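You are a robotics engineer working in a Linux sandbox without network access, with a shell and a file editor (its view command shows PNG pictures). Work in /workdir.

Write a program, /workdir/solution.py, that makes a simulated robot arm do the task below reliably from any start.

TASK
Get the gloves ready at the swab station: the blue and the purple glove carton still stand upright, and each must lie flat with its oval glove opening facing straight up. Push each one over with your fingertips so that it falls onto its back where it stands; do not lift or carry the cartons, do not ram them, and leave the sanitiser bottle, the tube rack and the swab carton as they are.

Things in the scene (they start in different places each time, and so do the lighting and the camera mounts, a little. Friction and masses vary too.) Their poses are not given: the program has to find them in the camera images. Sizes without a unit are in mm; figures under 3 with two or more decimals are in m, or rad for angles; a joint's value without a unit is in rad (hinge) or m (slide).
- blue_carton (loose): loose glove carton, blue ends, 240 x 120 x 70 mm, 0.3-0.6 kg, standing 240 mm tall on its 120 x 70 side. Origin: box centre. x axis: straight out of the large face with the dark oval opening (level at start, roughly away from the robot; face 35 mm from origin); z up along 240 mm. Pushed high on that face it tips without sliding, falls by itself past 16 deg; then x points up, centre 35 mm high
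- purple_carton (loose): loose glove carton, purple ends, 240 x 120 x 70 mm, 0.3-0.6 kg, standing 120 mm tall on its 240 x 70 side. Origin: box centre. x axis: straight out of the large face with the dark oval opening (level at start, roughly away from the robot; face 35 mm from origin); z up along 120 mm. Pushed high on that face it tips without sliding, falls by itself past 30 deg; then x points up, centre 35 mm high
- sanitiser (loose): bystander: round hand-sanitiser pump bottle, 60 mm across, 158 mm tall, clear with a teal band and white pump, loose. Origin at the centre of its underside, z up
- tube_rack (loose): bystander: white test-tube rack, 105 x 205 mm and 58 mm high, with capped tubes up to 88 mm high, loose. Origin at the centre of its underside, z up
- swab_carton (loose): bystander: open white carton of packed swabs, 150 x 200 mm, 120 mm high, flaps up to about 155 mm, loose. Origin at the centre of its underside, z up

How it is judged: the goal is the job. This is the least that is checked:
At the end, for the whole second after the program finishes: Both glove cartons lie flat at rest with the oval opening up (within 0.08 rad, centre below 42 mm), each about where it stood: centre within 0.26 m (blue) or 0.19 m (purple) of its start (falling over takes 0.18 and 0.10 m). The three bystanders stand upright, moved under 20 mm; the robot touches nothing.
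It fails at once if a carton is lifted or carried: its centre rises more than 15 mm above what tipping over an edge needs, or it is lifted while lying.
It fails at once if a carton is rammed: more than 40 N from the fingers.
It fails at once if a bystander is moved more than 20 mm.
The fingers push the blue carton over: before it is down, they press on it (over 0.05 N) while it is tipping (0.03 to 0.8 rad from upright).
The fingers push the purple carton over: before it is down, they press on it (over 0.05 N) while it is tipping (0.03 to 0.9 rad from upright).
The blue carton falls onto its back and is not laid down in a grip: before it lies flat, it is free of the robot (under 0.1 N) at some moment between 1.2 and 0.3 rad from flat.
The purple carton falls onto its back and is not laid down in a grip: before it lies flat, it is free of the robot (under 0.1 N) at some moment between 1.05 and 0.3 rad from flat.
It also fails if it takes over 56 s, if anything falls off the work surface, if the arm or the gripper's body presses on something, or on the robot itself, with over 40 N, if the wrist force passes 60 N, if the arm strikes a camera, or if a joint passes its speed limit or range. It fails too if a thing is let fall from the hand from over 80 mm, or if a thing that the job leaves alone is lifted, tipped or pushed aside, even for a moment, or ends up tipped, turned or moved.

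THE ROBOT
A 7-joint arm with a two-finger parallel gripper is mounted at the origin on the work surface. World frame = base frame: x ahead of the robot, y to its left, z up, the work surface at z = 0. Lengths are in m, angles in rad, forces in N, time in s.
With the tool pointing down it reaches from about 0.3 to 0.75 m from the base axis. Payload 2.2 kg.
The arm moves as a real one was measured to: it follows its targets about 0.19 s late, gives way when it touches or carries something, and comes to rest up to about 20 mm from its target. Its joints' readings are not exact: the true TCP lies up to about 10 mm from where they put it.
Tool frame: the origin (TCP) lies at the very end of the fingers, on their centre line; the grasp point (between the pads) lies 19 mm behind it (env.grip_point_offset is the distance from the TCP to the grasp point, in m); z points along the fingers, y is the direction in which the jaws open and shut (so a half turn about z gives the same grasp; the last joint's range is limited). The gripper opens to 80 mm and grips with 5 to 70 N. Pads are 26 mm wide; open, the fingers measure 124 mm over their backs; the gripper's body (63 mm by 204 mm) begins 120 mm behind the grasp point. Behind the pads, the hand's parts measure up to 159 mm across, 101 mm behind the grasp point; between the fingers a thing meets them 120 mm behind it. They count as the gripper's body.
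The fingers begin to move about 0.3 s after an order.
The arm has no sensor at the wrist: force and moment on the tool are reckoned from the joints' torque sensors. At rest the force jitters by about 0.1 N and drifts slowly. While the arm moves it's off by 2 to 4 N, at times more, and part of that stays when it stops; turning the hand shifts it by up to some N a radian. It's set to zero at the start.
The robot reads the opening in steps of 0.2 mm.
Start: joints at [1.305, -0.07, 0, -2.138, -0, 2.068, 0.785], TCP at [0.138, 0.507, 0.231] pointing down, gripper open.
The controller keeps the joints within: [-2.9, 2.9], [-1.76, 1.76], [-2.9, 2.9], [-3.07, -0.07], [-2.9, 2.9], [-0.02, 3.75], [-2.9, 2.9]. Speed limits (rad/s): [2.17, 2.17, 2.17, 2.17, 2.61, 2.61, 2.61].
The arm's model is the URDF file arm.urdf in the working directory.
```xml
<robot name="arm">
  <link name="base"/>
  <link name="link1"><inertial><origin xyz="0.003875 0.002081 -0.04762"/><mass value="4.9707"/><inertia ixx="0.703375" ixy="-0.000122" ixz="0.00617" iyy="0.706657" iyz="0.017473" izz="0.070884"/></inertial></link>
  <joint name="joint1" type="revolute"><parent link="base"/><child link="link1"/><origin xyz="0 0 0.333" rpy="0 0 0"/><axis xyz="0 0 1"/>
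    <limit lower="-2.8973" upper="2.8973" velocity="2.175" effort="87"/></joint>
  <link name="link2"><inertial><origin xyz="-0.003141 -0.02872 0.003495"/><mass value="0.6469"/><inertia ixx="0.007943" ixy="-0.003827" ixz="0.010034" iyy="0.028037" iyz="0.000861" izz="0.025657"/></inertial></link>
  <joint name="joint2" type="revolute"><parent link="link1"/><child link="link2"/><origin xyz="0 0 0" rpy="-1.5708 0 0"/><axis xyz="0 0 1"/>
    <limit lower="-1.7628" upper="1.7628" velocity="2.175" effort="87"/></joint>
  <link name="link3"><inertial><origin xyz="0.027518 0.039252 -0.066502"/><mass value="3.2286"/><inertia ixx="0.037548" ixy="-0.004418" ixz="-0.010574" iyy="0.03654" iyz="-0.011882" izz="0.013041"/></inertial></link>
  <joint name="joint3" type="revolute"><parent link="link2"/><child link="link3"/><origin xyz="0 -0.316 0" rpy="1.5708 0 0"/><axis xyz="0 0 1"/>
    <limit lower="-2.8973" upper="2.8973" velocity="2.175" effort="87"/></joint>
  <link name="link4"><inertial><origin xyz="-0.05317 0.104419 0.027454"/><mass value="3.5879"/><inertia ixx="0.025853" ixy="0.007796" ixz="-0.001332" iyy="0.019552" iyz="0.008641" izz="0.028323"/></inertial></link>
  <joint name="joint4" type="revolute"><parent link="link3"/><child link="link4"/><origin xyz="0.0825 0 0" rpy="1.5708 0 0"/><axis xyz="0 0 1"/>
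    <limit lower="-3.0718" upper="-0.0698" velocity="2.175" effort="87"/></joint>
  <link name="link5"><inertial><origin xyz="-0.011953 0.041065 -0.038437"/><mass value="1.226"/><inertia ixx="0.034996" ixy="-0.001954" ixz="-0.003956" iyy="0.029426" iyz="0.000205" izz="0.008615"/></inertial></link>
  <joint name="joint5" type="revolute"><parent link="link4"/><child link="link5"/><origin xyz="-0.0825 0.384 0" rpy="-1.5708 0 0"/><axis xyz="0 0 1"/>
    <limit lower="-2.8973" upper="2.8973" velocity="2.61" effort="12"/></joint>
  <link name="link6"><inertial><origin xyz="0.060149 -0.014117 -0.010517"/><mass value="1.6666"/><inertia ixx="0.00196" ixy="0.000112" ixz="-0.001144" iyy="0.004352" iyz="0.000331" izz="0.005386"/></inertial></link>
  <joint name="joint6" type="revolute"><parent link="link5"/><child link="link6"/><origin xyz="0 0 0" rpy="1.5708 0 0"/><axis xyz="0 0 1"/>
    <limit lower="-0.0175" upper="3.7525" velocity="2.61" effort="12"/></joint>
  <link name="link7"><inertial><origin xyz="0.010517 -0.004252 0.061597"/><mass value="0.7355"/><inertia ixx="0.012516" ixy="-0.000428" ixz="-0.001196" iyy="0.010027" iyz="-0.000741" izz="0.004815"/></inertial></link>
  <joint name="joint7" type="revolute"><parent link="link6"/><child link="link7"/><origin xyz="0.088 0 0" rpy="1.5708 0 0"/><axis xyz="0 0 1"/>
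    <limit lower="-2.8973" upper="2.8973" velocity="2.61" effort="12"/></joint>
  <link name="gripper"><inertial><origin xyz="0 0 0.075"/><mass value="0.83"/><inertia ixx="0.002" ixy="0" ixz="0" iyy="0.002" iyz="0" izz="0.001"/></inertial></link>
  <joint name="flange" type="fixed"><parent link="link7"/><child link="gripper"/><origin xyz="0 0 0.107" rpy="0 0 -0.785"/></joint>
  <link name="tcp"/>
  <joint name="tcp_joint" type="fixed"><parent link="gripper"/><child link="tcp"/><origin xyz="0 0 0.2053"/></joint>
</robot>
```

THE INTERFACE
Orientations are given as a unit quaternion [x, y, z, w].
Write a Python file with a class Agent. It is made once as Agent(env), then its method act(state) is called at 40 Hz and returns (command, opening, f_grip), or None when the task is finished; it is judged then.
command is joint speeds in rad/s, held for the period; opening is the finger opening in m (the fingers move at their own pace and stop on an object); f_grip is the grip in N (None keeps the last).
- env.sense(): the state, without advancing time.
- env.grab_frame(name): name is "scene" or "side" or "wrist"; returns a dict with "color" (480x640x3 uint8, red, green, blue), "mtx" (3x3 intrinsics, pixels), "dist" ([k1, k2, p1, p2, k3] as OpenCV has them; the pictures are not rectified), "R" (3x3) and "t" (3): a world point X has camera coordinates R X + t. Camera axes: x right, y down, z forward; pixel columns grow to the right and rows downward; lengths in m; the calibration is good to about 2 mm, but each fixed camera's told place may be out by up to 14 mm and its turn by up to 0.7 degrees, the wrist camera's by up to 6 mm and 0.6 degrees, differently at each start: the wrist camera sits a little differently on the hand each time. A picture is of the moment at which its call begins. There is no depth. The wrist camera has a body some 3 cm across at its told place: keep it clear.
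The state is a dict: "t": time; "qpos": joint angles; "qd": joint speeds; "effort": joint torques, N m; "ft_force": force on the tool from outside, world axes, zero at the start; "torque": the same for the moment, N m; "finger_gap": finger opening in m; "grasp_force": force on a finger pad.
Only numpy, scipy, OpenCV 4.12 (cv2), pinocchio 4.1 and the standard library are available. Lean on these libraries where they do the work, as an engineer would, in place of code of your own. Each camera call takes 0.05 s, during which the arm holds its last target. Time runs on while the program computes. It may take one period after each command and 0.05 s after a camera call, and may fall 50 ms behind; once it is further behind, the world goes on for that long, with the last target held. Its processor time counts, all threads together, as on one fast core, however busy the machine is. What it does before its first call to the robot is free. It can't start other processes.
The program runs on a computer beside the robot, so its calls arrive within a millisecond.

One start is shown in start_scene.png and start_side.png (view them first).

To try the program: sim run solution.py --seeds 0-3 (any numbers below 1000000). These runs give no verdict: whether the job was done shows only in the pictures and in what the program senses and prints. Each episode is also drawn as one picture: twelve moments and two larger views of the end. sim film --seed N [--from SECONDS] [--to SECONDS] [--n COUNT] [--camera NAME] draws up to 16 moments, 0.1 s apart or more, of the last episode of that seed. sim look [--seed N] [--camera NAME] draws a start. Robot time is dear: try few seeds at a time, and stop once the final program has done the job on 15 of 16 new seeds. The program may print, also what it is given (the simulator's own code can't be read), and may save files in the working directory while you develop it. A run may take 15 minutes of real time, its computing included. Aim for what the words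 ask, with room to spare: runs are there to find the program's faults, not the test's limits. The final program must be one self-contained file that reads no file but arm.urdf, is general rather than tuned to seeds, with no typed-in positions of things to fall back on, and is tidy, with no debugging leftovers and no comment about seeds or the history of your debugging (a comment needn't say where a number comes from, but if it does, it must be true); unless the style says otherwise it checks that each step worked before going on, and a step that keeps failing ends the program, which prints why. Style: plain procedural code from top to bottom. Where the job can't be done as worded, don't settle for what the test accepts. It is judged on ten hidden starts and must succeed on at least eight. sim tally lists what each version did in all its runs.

View /workdir/start_scene.png

View /workdir/start_side.png

```bash
cd /workdir; ls -la; sim --help; sim run --help; sim look --help; sim film --help; nproc; python3 -c "import cv2,pinocchio,scipy;print(cv2.__version__)"
```

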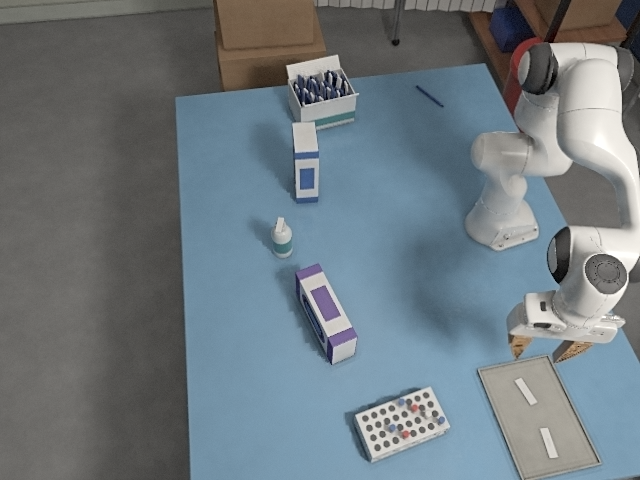

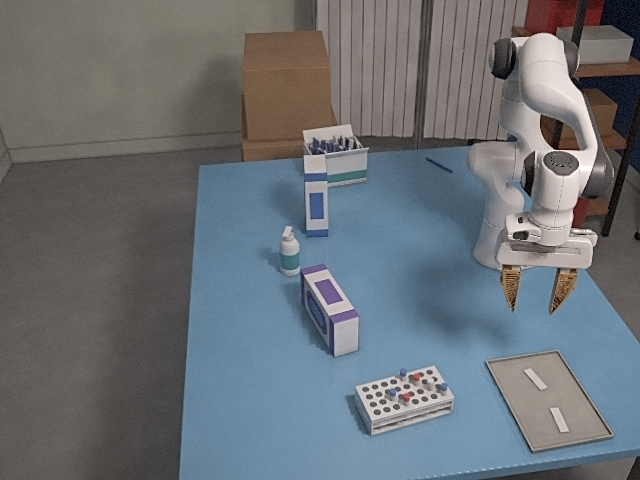

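```text
total 828
drwxr-xr-x  3 agent agent   4096 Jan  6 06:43 .
drwxr-xr-x 23 root  root    4096 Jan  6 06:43 ..
-rw-r--r--  1 agent agent   3568 Jan  1  1970 arm.urdf
drwxr-xr-x  2 agent agent   4096 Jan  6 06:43 pics
-rw-r--r--  1 agent agent 387084 Jan  1  1970 start_scene.png
-rw-r--r--  1 agent agent 439109 Jan  1  1970 start_side.png
usage: sim [-h] {run,look,film,tally} ...

positional arguments:
  {run,look,film,tally}

options:
  -h, --help            show this help message and exit
usage: sim run [-h] [--seeds SEEDS] [--film] program

positional arguments:
  program

options:
  -h, --help     show this help message and exit
  --seeds SEEDS
  --film
usage: sim look [-h] [--seed SEED] [--camera CAMERA]

options:
  -h, --help       show this help message and exit
  --seed SEED
  --camera CAMERA
usage: sim film [-h] [--seed SEED] [--from START] [--to STOP] [--n N]
                [--camera CAMERA]

options:
  -h, --help       show this help message and exit
  --seed SEED
  --from START
  --to STOP
  --n N
  --camera CAMERA
4
4.12.0
```

```bash
cd /workdir; for s in 0 1 2 3; do sim look --seed $s; done; sim look --seed 0 --camera wrist; ls pics; sim tally
```

```text
picture: /workdir/pics/look_1.png
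picture: /workdir/pics/look_2.png
picture: /workdir/pics/look_3.png
picture: /workdir/pics/look_4.png
picture: /workdir/pics/look_5.png
look_1.png
look_2.png
look_3.png
look_4.png
look_5.png
no runs yet
```

```bash
cd /workdir; python3 -c "
import cv2,numpy as np
I=[cv2.imread(f'pics/look_{i}.png') for i in range(1,6)]
print([i.shape for i in I])
cv2.imwrite('m.png',np.vstack([np.hstack(I[:2]),np.hstack(I[2:4])]))"
```

View /workdir/m.png

View /workdir/pics/look_5.png

```text
[(480, 640, 3), (480, 640, 3), (480, 640, 3), (480, 640, 3), (480, 640, 3)]
```

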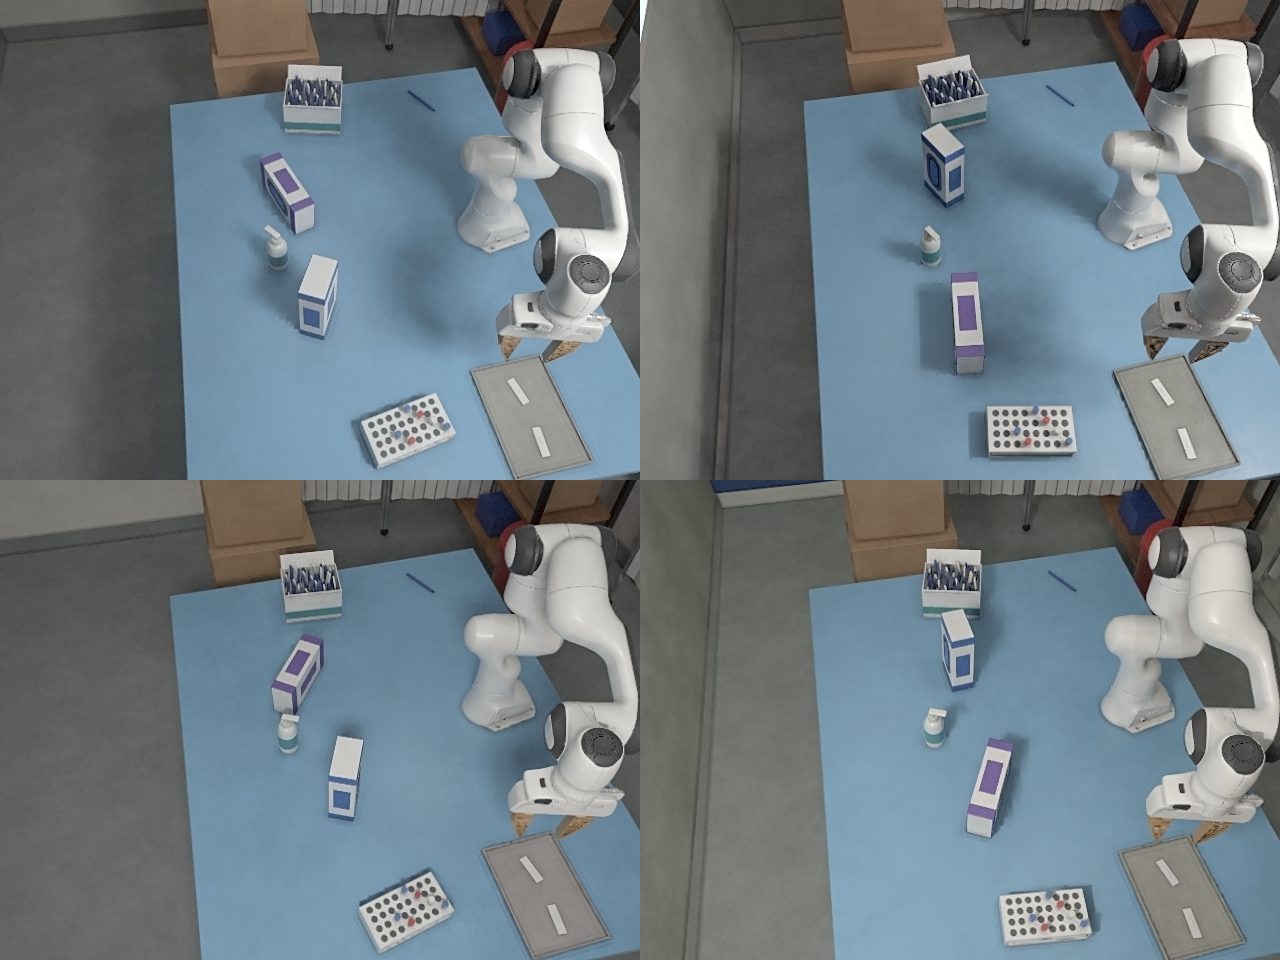

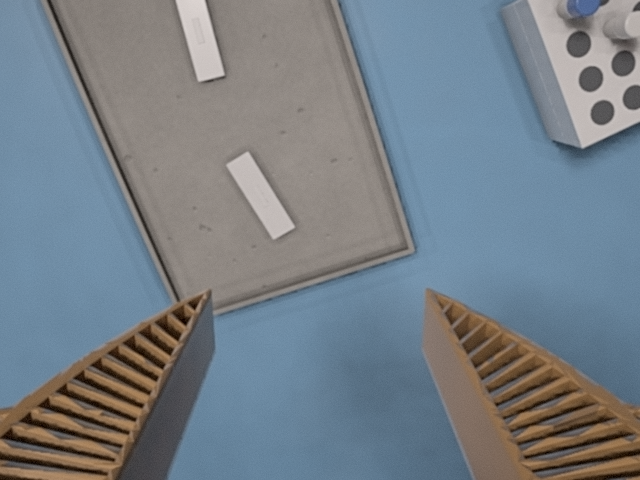

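```bash
cd /workdir; mkdir -p data; cat > grab.py <<'E'
import pickle,glob,numpy as np
class Agent:
    def __init__(s,env): s.env=env
    def act(s,st):
        d={n:s.env.grab_frame(n) for n in ("scene","side","wrist")}
        d['st']=st
        k=int(d['scene']['color'].sum())
        pickle.dump(d,open(f'/workdir/data/s_{k}.pkl','wb'))
        print(k,st, s.env.grip_point_offset,[a for a in dir(s.env) if a[0]!='_'])
        return None
E
time sim run grab.py --seeds 0-11 | cut -c1-600; ls data
```

```text
seed 0: ran (1.45 s)
  peaks (forces smoothed over 0.04 s; joint_speed as a share of its limit): {'wrist_N': 0.07, 'joint_speed': 0.0}
  printed:
    109257941 {'t': 0.0, 'qpos': array([ 1.30497379e+00, -6.53836285e-02,  4.98172158e-05, -2.13854320e+00,
           -1.63457536e-07,  2.06766555e+00,  7.85049133e-01]), 'qd': array([-0.00076626, -0.00027337, -0.00059197,  0.0001857 ,  0.00024285,
            0.00184318,  0.00016606]), 'effort': array([-9.12326711e-03, -2.86381522e+01, -6.60496034e-02,  2.31887550e+01,
            5.66624248e-01,  2.53744259e+00,  7.99408573e-02]), 'ft_force': array([0., 0., 0.]), 'torque': array([-0.00296131, -0.00191549, -0.00445429]), 'grasp_force': 0.0, 'finger_gap': 0.080522} 0.0189 ['Unreachable', 'grab_frame', 'grip_point_offset', 'sense']
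seed 1: ran (1.45 s)
  peaks (forces smoothed over 0.04 s; joint_speed as a share of its limit): {'wrist_N': 0.07, 'joint_speed': 0.0}
  printed:
    110510404 {'t': 0.0, 'qpos': array([ 1.30500533e+00, -6.53547260e-02,  5.83555668e-06, -2.13857459e+00,
            8.74546078e-06,  2.06774897e+00,  7.84986797e-01]), 'qd': array([-6.27680755e-04,  7.85673258e-05,  1.21603464e-03,  1.00551318e-03,
            3.61805746e-04,  1.12385328e-03,  4.37559140e-04]), 'effort': array([-7.75480500e-03, -2.86279696e+01, -6.11544286e-02,  2.32008763e+01,
            5.75694831e-01,  2.54135345e+00,  7.97814242e-02]), 'ft_force': array([0., 0., 0.]), 'torque': array([ 0.00439554, -0.01005678,  0.0029754 ]), 'grasp_force': 0.0, 'finger_gap': 0.080522} 0.0189 ['Unreachable', 'grab_frame', 'grip_point_offset', 'sense']
seed 2: ran (1.45 s)
  peaks (forces smoothed over 0.04 s; joint_speed as a share of its limit): {'wrist_N': 0.07, 'joint_speed': 0.0}
  printed:
    109368812 {'t': 0.0, 'qpos': array([ 1.30504778e+00, -6.53536465e-02,  2.61191144e-05, -2.13854614e+00,
           -2.55664367e-05,  2.06777427e+00,  7.85007815e-01]), 'qd': array([ 0.00077214,  0.00045667,  0.00076077, -0.00050517,  0.00024482,
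            0.00064032,  0.00014462]), 'effort': array([-9.30696616e-03, -2.86373161e+01, -7.63732157e-02,  2.31886439e+01,
            5.69413896e-01,  2.53813368e+00,  6.89267030e-02]), 'ft_force': array([0., 0., 0.]), 'torque': array([ 0.001107  ,  0.00577529, -0.00314544]), 'grasp_force': 0.0, 'finger_gap': 0.080522} 0.0189 ['Unreachable', 'grab_frame', 'grip_point_offset', 'sense']
seed 3: ran (1.45 s)
  peaks (forces smoothed over 0.04 s; joint_speed as a share of its limit): {'wrist_N': 0.07, 'joint_speed': 0.0}
  printed:
    116063788 {'t': 0.0, 'qpos': array([ 1.30501719e+00, -6.53593211e-02, -5.38021894e-06, -2.13854972e+00,
            5.11914093e-05,  2.06773235e+00,  7.85017759e-01]), 'qd': array([ 2.77474400e-04,  6.43700565e-04,  5.84540183e-06, -2.84527473e-04,
           -2.14298681e-04, -1.72073458e-04,  2.10429892e-05]), 'effort': array([ 1.03108565e-03, -2.86329677e+01, -7.10569623e-02,  2.31793445e+01,
            5.69149165e-01,  2.54404395e+00,  8.19065885e-02]), 'ft_force': array([0., 0., 0.]), 'torque': array([-0.00292542, -0.00406686, -0.00621894]), 'grasp_force': 0.0, 'finger_gap': 0.080522} 0.0189 ['Unreachable', 'grab_frame', 'grip_point_offset', 'sense']
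seed 4: ran (1.45 s)
  peaks (forces smoothed over 0.04 s; joint_speed as a share of its limit): {'wrist_N': 0.07, 'joint_speed': 0.0}
  printed:
    106200265 {'t': 0.0, 'qpos': array([ 1.30501276e+00, -6.53533982e-02,  1.72135002e-05, -2.13852443e+00,
            1.53241414e-05,  2.06773020e+00,  7.84949322e-01]), 'qd': array([-9.25969557e-05, -3.01722237e-04, -2.42199985e-04,  4.09195905e-04,
            1.49155486e-04,  2.14699434e-04,  1.85859259e-05]), 'effort': array([-5.65274259e-03, -2.86455570e+01, -7.47780359e-02,  2.31905113e+01,
            5.64516948e-01,  2.55153894e+00,  6.64599554e-02]), 'ft_force': array([0., 0., 0.]), 'torque': array([ 0.01155116, -0.00829653,  0.01240463]), 'grasp_force': 0.0, 'finger_gap': 0.080522} 0.0189 ['Unreachable', 'grab_frame', 'grip_point_offset', 'sense']
seed 5: ran (1.45 s)
  peaks (forces smoothed over 0.04 s; joint_speed as a share of its limit): {'wrist_N': 0.07, 'joint_speed': 0.0}
  printed:
    114467465 {'t': 0.0, 'qpos': array([ 1.30501957e+00, -6.53868387e-02,  9.01310370e-06, -2.13859782e+00,
            2.13151661e-05,  2.06769057e+00,  7.84939770e-01]), 'qd': array([-0.00028341, -0.00072093,  0.00048103,  0.00017093,  0.00020342,
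           -0.00079068, -0.00053085]), 'effort': array([-1.40558155e-03, -2.86480302e+01, -6.54454688e-02,  2.31746575e+01,
            5.62679463e-01,  2.53560483e+00,  8.40962459e-02]), 'ft_force': array([0., 0., 0.]), 'torque': array([-0.00097621,  0.002613  ,  0.00418866]), 'grasp_force': 0.0, 'finger_gap': 0.080522} 0.0189 ['Unreachable', 'grab_frame', 'grip_point_offset', 'sense']
seed 6: ran (1.45 s)
  peaks (forces smoothed over 0.04 s; joint_speed as a share of its limit): {'wrist_N': 0.07, 'joint_speed': 0.0}
  printed:
    88785067 {'t': 0.0, 'qpos': array([ 1.30497096e+00, -6.53920186e-02,  7.87399251e-06, -2.13856325e+00,
           -3.60472762e-05,  2.06776882e+00,  7.84994336e-01]), 'qd': array([ 2.43868954e-04, -3.75908638e-04, -1.09549371e-04,  4.79291487e-04,
           -2.14202716e-05,  1.56801947e-04,  1.08330174e-04]), 'effort': array([ 2.98264547e-03, -2.86284972e+01, -6.56150417e-02,  2.31905816e+01,
            5.58180006e-01,  2.54335317e+00,  7.26720911e-02]), 'ft_force': array([0., 0., 0.]), 'torque': array([0.00508186, 0.00184934, 0.002357  ]), 'grasp_force': 0.0, 'finger_gap': 0.080522} 0.0189 ['Unreachable', 'grab_frame', 'grip_point_offset', 'sense']
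seed 7: ran (1.45 s)
  peaks (forces smoothed over 0.04 s; joint_speed as a share of its limit): {'wrist_N': 0.07, 'joint_speed': 0.0}
  printed:
    112798865 {'t': 0.0, 'qpos': array([ 1.30498251e+00, -6.53523226e-02,  1.15433589e-06, -2.13860993e+00,
            1.55783746e-05,  2.06770078e+00,  7.84992678e-01]), 'qd': array([ 0.00022429,  0.00020229,  0.00097054, -0.00035741,  0.00013491,
            0.00077527, -0.00033629]), 'effort': array([ 1.17705364e-02, -2.86443768e+01, -8.25503730e-02,  2.32000046e+01,
            5.63768262e-01,  2.52649520e+00,  8.06892611e-02]), 'ft_force': array([0., 0., 0.]), 'torque': array([-0.0062033 ,  0.00415426,  0.01125414]), 'grasp_force': 0.0, 'finger_gap': 0.080522} 0.0189 ['Unreachable', 'grab_frame', 'grip_point_offset', 'sense']
seed 8: ran (1.45 s)
  peaks (forces smoothed over 0.04 s; joint_speed as a share of its limit): {'wrist_N': 0.07, 'joint_speed': 0.0}
  printed:
    114219436 {'t': 0.0, 'qpos': array([ 1.30500732e+00, -6.53740131e-02, -4.83389954e-05, -2.13852838e+00,
            3.71894593e-05,  2.06777869e+00,  7.85023102e-01]), 'qd': array([ 2.19237965e-04,  1.30450090e-04,  2.10337906e-04,  4.14914232e-04,
            5.24621444e-05, -2.84339312e-04, -7.92806037e-04]), 'effort': array([ 1.14906398e-02, -2.86466982e+01, -7.29744154e-02,  2.31782049e+01,
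            5.71384402e-01,  2.53906990e+00,  7.11120717e-02]), 'ft_force': array([0., 0., 0.]), 'torque': array([-0.00127066,  0.00683433, -0.00726848]), 'grasp_force': 0.0, 'finger_gap': 0.080522} 0.0189 ['Unreachable', 'grab_frame', 'grip_point_offset', 'sense']
seed 9: ran (1.45 s)
  peaks (forces smoothed over 0.04 s; joint_speed as a share of its limit): {'wrist_N': 0.07, 'joint_speed': 0.0}
  printed:
    122465623 {'t': 0.0, 'qpos': array([ 1.30504527e+00, -6.53992050e-02,  5.80601655e-05, -2.13848985e+00,
           -3.44728121e-05,  2.06775327e+00,  7.85006182e-01]), 'qd': array([-1.02096514e-04,  5.86223091e-05,  3.52078609e-04, -2.63456602e-04,
           -2.12327584e-04,  5.14321492e-04,  1.65047827e-04]), 'effort': array([-1.39263863e-02, -2.86463703e+01, -5.76539367e-02,  2.31911264e+01,
            5.61970212e-01,  2.53142666e+00,  6.53668430e-02]), 'ft_force': array([0., 0., 0.]), 'torque': array([ 0.00241604,  0.0071422 , -0.00041561]), 'grasp_force': 0.0, 'finger_gap': 0.080522} 0.0189 ['Unreachable', 'grab_frame', 'grip_point_offset', 'sense']
seed 10: ran (1.45 s)
  peaks (forces smoothed over 0.04 s; joint_speed as a share of its limit): {'wrist_N': 0.07, 'joint_speed': 0.0}
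  printed:
    110440557 {'t': 0.0, 'qpos': array([ 1.30500492e+00, -6.53219078e-02,  8.58844225e-06, -2.13852691e+00,
            2.43546003e-05,  2.06770621e+00,  7.84972620e-01]), 'qd': array([ 7.57802609e-04, -1.98939974e-04,  4.26125090e-04,  2.30897445e-04,
           -1.96171126e-04, -1.09008895e-05, -3.90279625e-04]), 'effort': array([ 2.60170516e-03, -2.86254736e+01, -6.93636129e-02,  2.31788523e+01,
            5.74086994e-01,  2.54229422e+00,  6.53564691e-02]), 'ft_force': array([0., 0., 0.]), 'torque': array([ 0.00707441, -0.0071982 ,  0.00576681]), 'grasp_force': 0.0, 'finger_gap': 0.080522} 0.0189 ['Unreachable', 'grab_frame', 'grip_point_offset', 'sense']
seed 11: ran (1.45 s)
  peaks (forces smoothed over 0.04 s; joint_speed as a share of its limit): {'wrist_N': 0.07, 'joint_speed': 0.0}
  printed:
    111461339 {'t': 0.0, 'qpos': array([ 1.30504345e+00, -6.53654191e-02, -3.58063096e-05, -2.13862948e+00,
            2.51352838e-05,  2.06777538e+00,  7.84995215e-01]), 'qd': array([-6.64232444e-04, -6.75265221e-04,  5.18700743e-05, -2.72613897e-05,
           -2.48151877e-04, -3.95842371e-05, -7.23174442e-04]), 'effort': array([ 1.05462348e-02, -2.86336428e+01, -8.92188330e-02,  2.31953570e+01,
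            5.55598090e-01,  2.52603816e+00,  7.54466783e-02]), 'ft_force': array([0., 0., 0.]), 'torque': array([ 0.00140264, -0.01052754, -0.00718331]), 'grasp_force': 0.0, 'finger_gap': 0.080522} 0.0189 ['Unreachable', 'grab_frame', 'grip_point_offset', 'sense']
12 run
s_106200265.pkl
s_109257941.pkl
s_109368812.pkl
s_110440557.pkl
s_110510404.pkl
s_111461339.pkl
s_112798865.pkl
s_114219436.pkl
s_114467465.pkl
s_116063788.pkl
s_122465623.pkl
s_88785067.pkl

real	0m11.221s
user	0m0.032s
sys	0m0.037s
```

```bash
cd /workdir; cat > v.py <<'E'
import pickle,glob,cv2,numpy as np,pinocchio as pin
np.set_printoptions(precision=4,suppress=True)
D=[pickle.load(open(f,'rb')) for f in sorted(glob.glob('data/s_*.pkl'))]
m=pin.buildModelFromUrdf('arm.urdf');dd=m.createData()
for d in D[:4]:
    for n in('scene','side','wrist'):
        f=d[n];print(n,f['mtx'].ravel(),f['dist'],-f['R'].T@f['t'],f['R'][2])
    pin.framesForwardKinematics(m,dd,d['st']['qpos']);T=dd.oMf[m.getFrameId('tcp')]
    f=d['wrist'];print(T.rotation,T.rotation.T@(-f['R'].T@f['t']-T.translation),'\n',T.rotation.T@f['R'].T)
for n in('scene','side'):
    I=[cv2.resize(d[n]['color'][60:420,170:450,::-1],None,fx=1.4,fy=1.4,interpolation=cv2.INTER_CUBIC) for d in D]
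    cv2.imwrite(n+'.png',np.vstack([np.hstack(I[i:i+4]) for i in (0,4,8)]))
E
python3 v.py
```

View /workdir/scene.png

View /workdir/side.png

```text
scene [554.8926   0.     317.4713   0.     554.8926 238.2489   0.       0.
   1.    ] [0.0458 0.     0.     0.     0.    ] [0.7044 0.9233 1.4426] [-0.1245 -0.5566 -0.8214]
side [638.6833   0.     323.7749   0.     638.6833 241.5642   0.       0.
   1.    ] [-0.0701  0.      0.      0.      0.    ] [0.7286 1.5106 1.1862] [-0.1159 -0.8097 -0.5752]
wrist [524.7852   0.     320.8003   0.     524.7852 236.5697   0.       0.
   1.    ] [-0.0826  0.      0.      0.      0.    ] [0.1625 0.5847 0.414 ] [-0.0737 -0.2711 -0.9597]
[[ 0.2626  0.9649 -0.0014]
 [ 0.9649 -0.2626 -0.0052]
 [-0.0054 -0.     -1.    ]] [ 0.0816  0.0033 -0.1861] 
 [[-0.0011 -0.9612 -0.2757]
 [ 1.     -0.0012  0.0001]
 [-0.0004 -0.2757  0.9612]]
scene [554.8926   0.     317.4713   0.     554.8926 238.2489   0.       0.
   1.    ] [0.0458 0.     0.     0.     0.    ] [0.69   0.9018 1.456 ] [-0.1119 -0.544  -0.8316]
side [638.6833   0.     323.7749   0.     638.6833 241.5642   0.       0.
   1.    ] [-0.0701  0.      0.      0.      0.    ] [0.7142 1.5278 1.1552] [-0.0976 -0.8168 -0.5686]
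wrist [524.7852   0.     320.8003   0.     524.7852 236.5697   0.       0.
   1.    ] [-0.0826  0.      0.      0.      0.    ] [0.1625 0.5847 0.414 ] [-0.0737 -0.2711 -0.9597]
[[ 0.2627  0.9649 -0.0014]
 [ 0.9649 -0.2627 -0.0053]
 [-0.0055 -0.     -1.    ]] [ 0.0816  0.0033 -0.1861] 
 [[-0.001  -0.9612 -0.2757]
 [ 1.     -0.0011  0.0001]
 [-0.0004 -0.2757  0.9612]]
scene [554.8926   0.     317.4713   0.     554.8926 238.2489   0.       0.
   1.    ] [0.0458 0.     0.     0.     0.    ] [0.7062 0.9158 1.4329] [-0.1078 -0.5546 -0.8251]
side [638.6833   0.     323.7749   0.     638.6833 241.5642   0.       0.
   1.    ] [-0.0701  0.      0.      0.      0.    ] [0.7129 1.5496 1.1953] [-0.0809 -0.812  -0.578 ]
wrist [524.7852   0.     320.8003   0.     524.7852 236.5697   0.       0.
   1.    ] [-0.0826  0.      0.      0.      0.    ] [0.1626 0.5847 0.414 ] [-0.0737 -0.2711 -0.9597]
[[ 0.2626  0.9649 -0.0014]
 [ 0.9649 -0.2626 -0.0052]
 [-0.0054  0.     -1.    ]] [ 0.0816  0.0033 -0.1861] 
 [[-0.0011 -0.9612 -0.2758]
 [ 1.     -0.0012  0.    ]
 [-0.0004 -0.2758  0.9612]]
scene [554.8926   0.     317.4713   0.     554.8926 238.2489   0.       0.
   1.    ] [0.0458 0.     0.     0.     0.    ] [0.6934 0.914  1.4382] [-0.0905 -0.5475 -0.8319]
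side [638.6833   0.     323.7749   0.     638.6833 241.5642   0.       0.
   1.    ] [-0.0701  0.      0.      0.      0.    ] [0.7284 1.555  1.1981] [-0.0997 -0.8116 -0.5756]
wrist [524.7852   0.     320.8003   0.     524.7852 236.5697   0.       0.
   1.    ] [-0.0826  0.      0.      0.      0.    ] [0.1625 0.5847 0.414 ] [-0.0737 -0.2711 -0.9597]
[[ 0.2626  0.9649 -0.0015]
 [ 0.9649 -0.2626 -0.0053]
 [-0.0055 -0.     -1.    ]] [ 0.0816  0.0033 -0.1861] 
 [[-0.0011 -0.9612 -0.2757]
 [ 1.     -0.0011  0.0001]
 [-0.0004 -0.2757  0.9612]]
```

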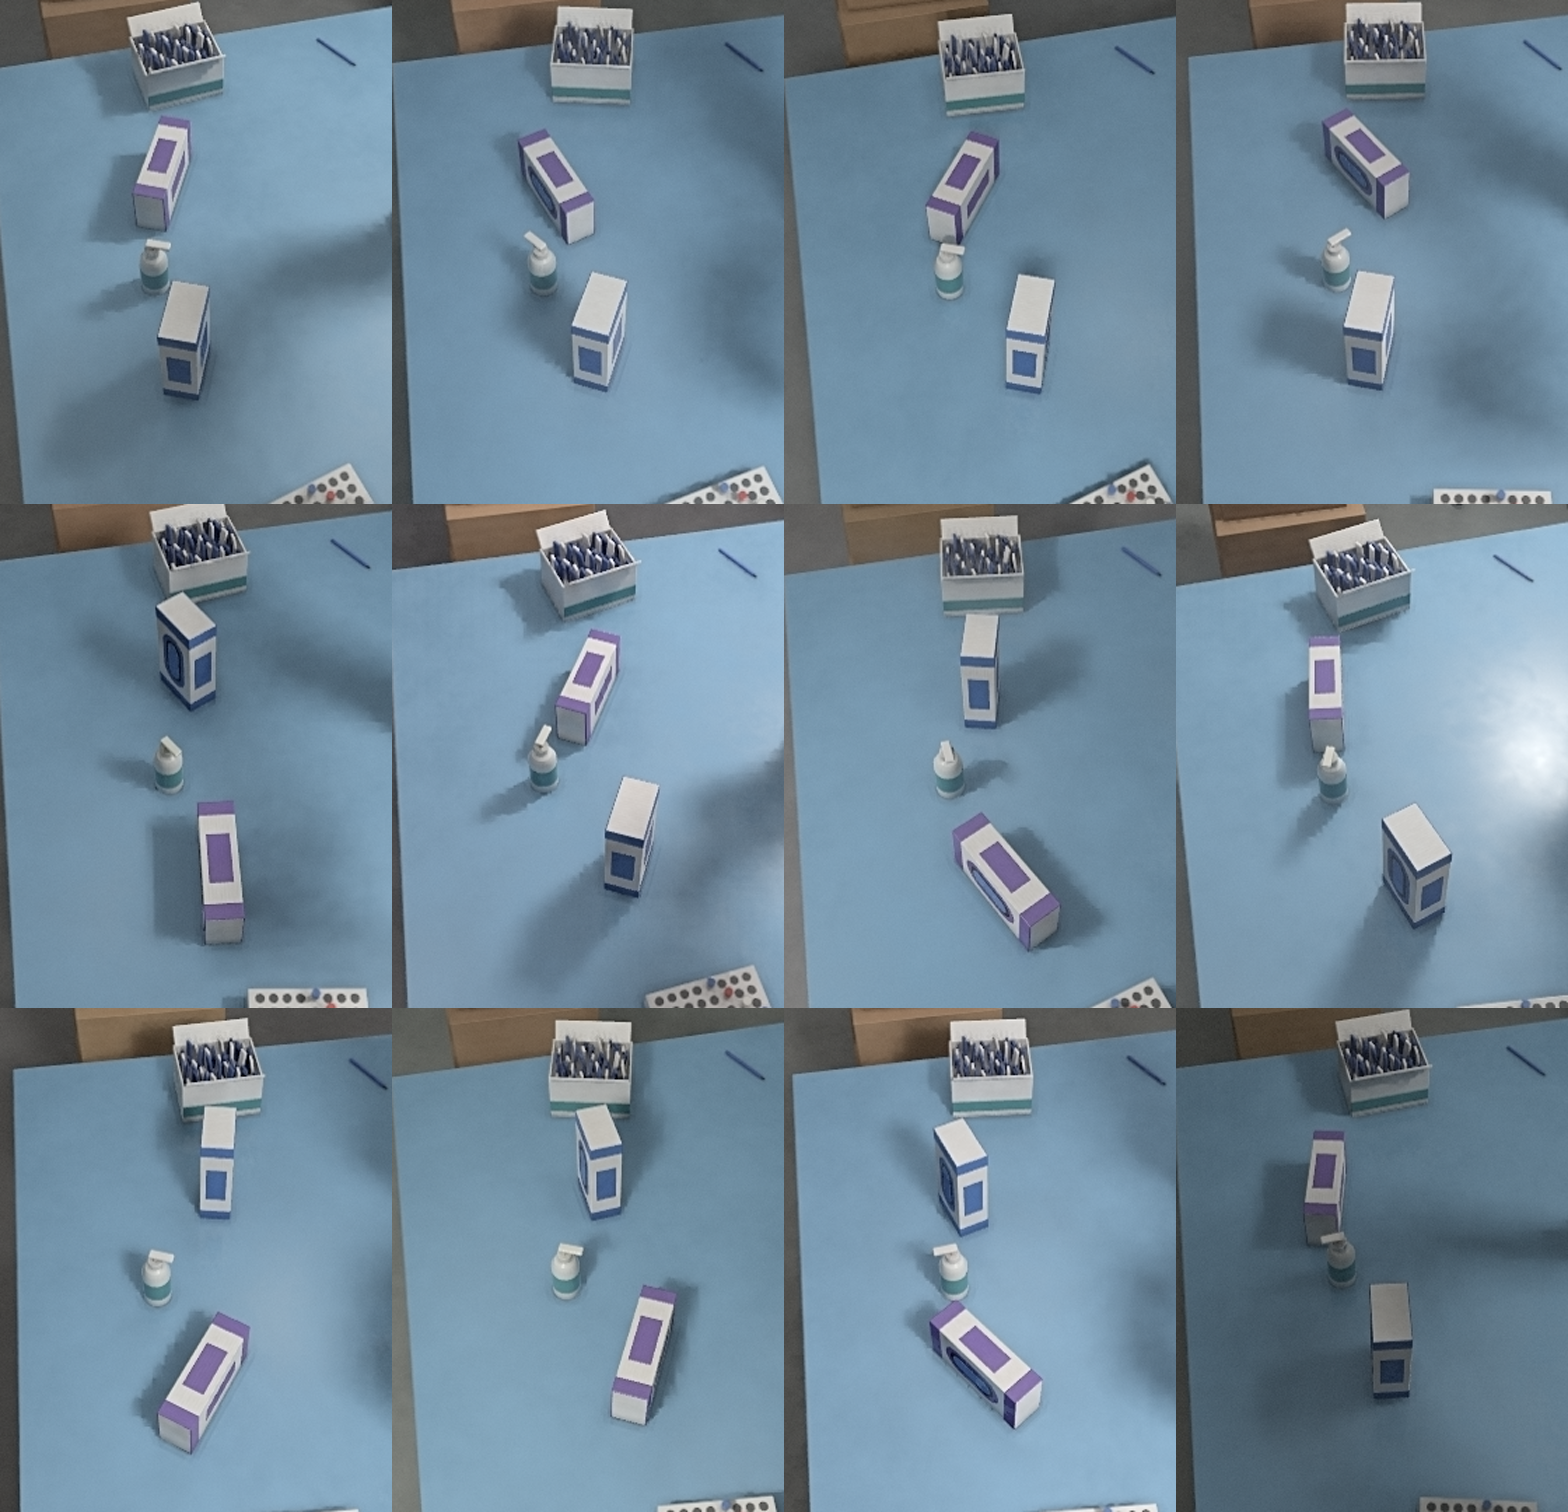

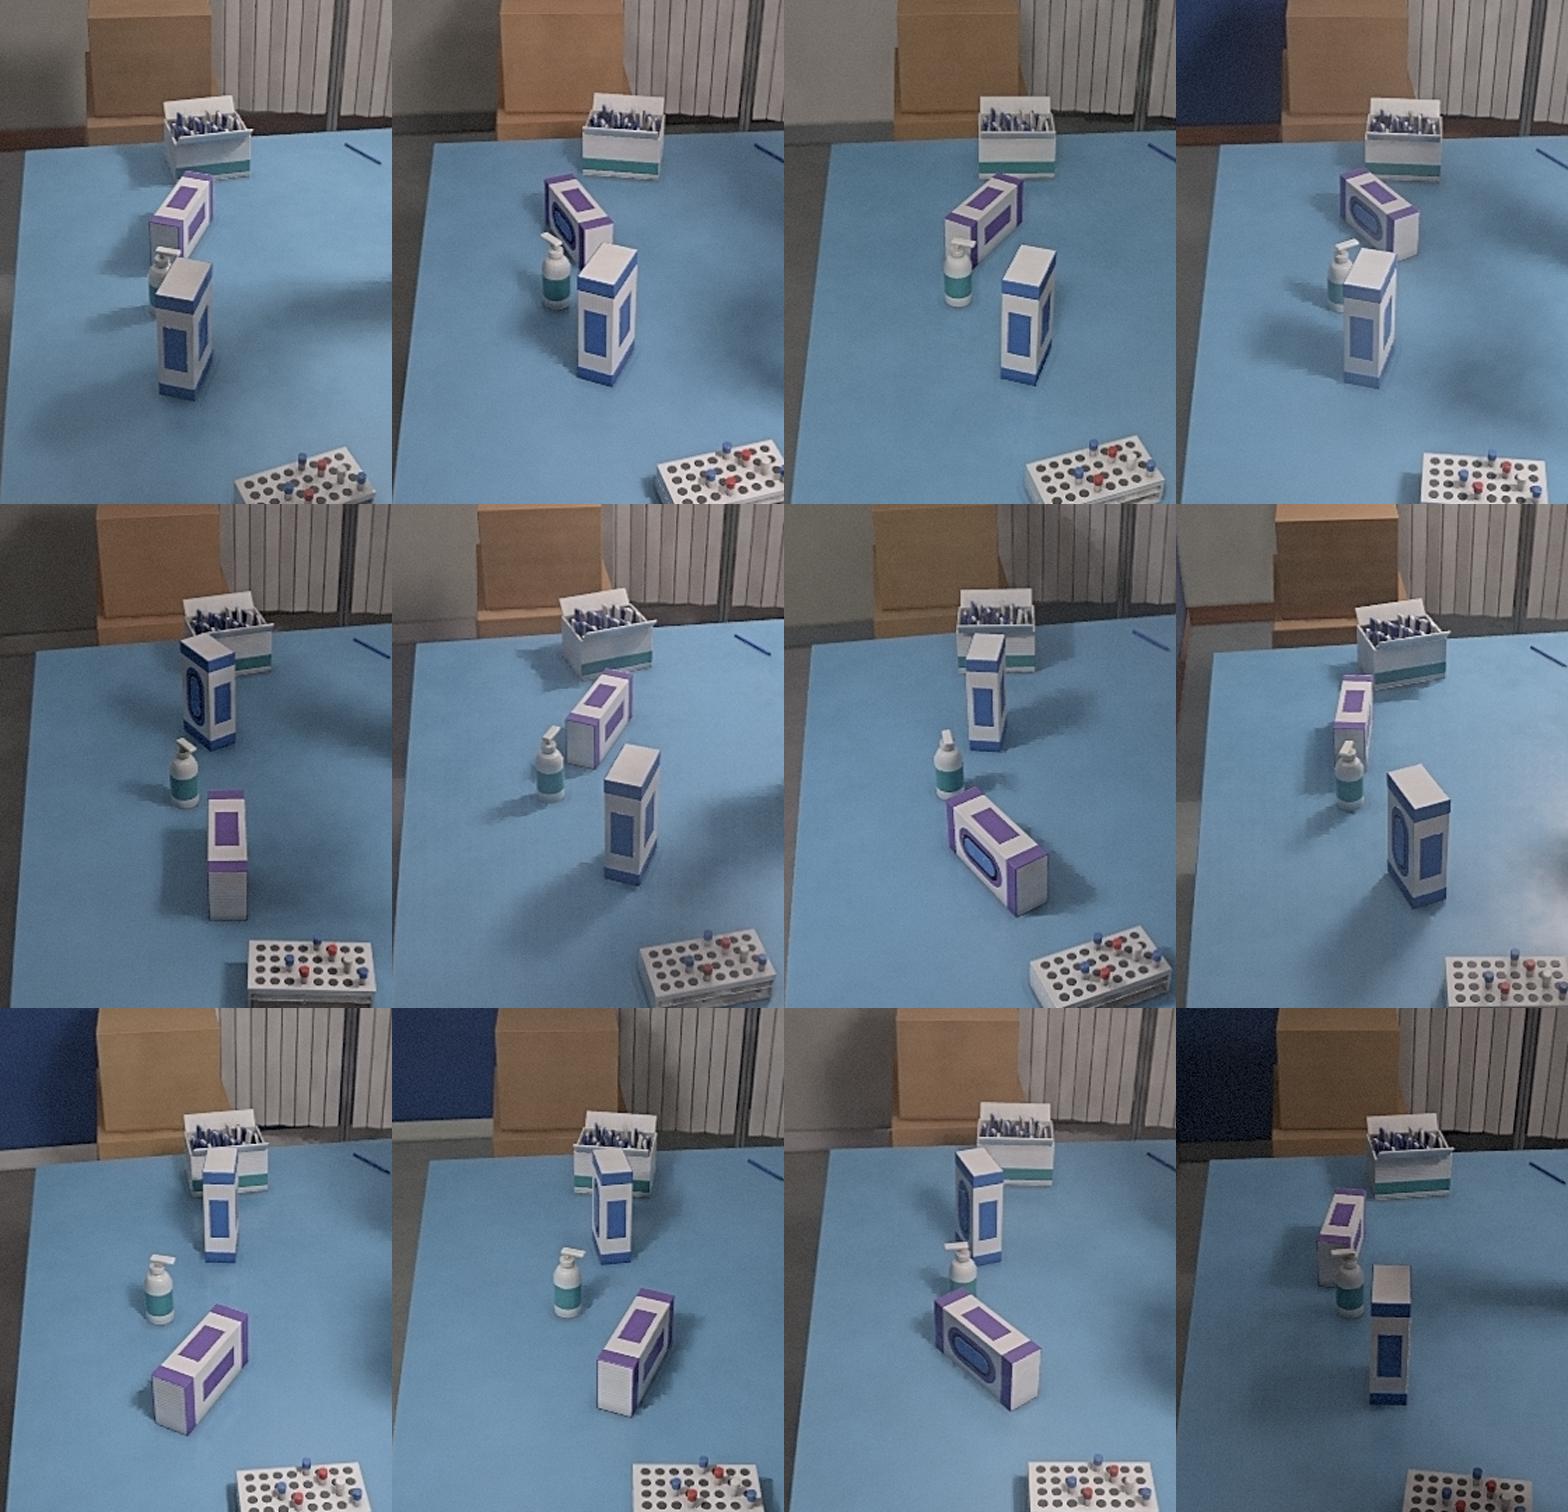

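```bash
cd /workdir; cat > c.py <<'E'
import pickle,glob,cv2,numpy as np
D=[pickle.load(open(f,'rb')) for f in sorted(glob.glob('data/s_*.pkl'))]
out=[]
for k in (0,4,7,11):
    im=D[k]['scene']['color'][100:400,200:420]
    l=np.log(cv2.GaussianBlur(im.astype(np.float32),(0,0),.7)+8)
    u=l[...,0]-l[...,1];v=l[...,2]-l[...,1]
    f=lambda a:cv2.applyColorMap(np.clip(128+a*170,0,255).astype(np.uint8),cv2.COLORMAP_TURBO)
    out.append(np.vstack([im[...,::-1],f(u),f(v)]))
    if k in(0,11,7,4):
        print(k,'table',np.median(u),np.median(v),'v99',np.percentile(v,[98,99,99.5]),'u',np.percentile(u,[97,99,99.5]))
cv2.imwrite('m.png',cv2.resize(np.hstack(out),None,fx=1.6,fy=1.6))
E
python3 c.py
```

View /workdir/m.png

```text
0 table -0.20759463 0.12094784 v99 [0.19668361 0.2732439  0.3136059 ] u [-0.00081614  0.0254188   0.08322428]
4 table -0.22239876 0.13429403 v99 [0.32728595 0.3629504  0.38478418] u [0.00829578 0.11519066 0.13092055]
7 table -0.18639302 0.11734128 v99 [0.22508543 0.26776012 0.29914731] u [0.00383357 0.08503707 0.10471252]
11 table -0.22153616 0.12553596 v99 [0.17539017 0.28994724 0.3252197 ] u [-0.00293609  0.03159268  0.10027986]
```

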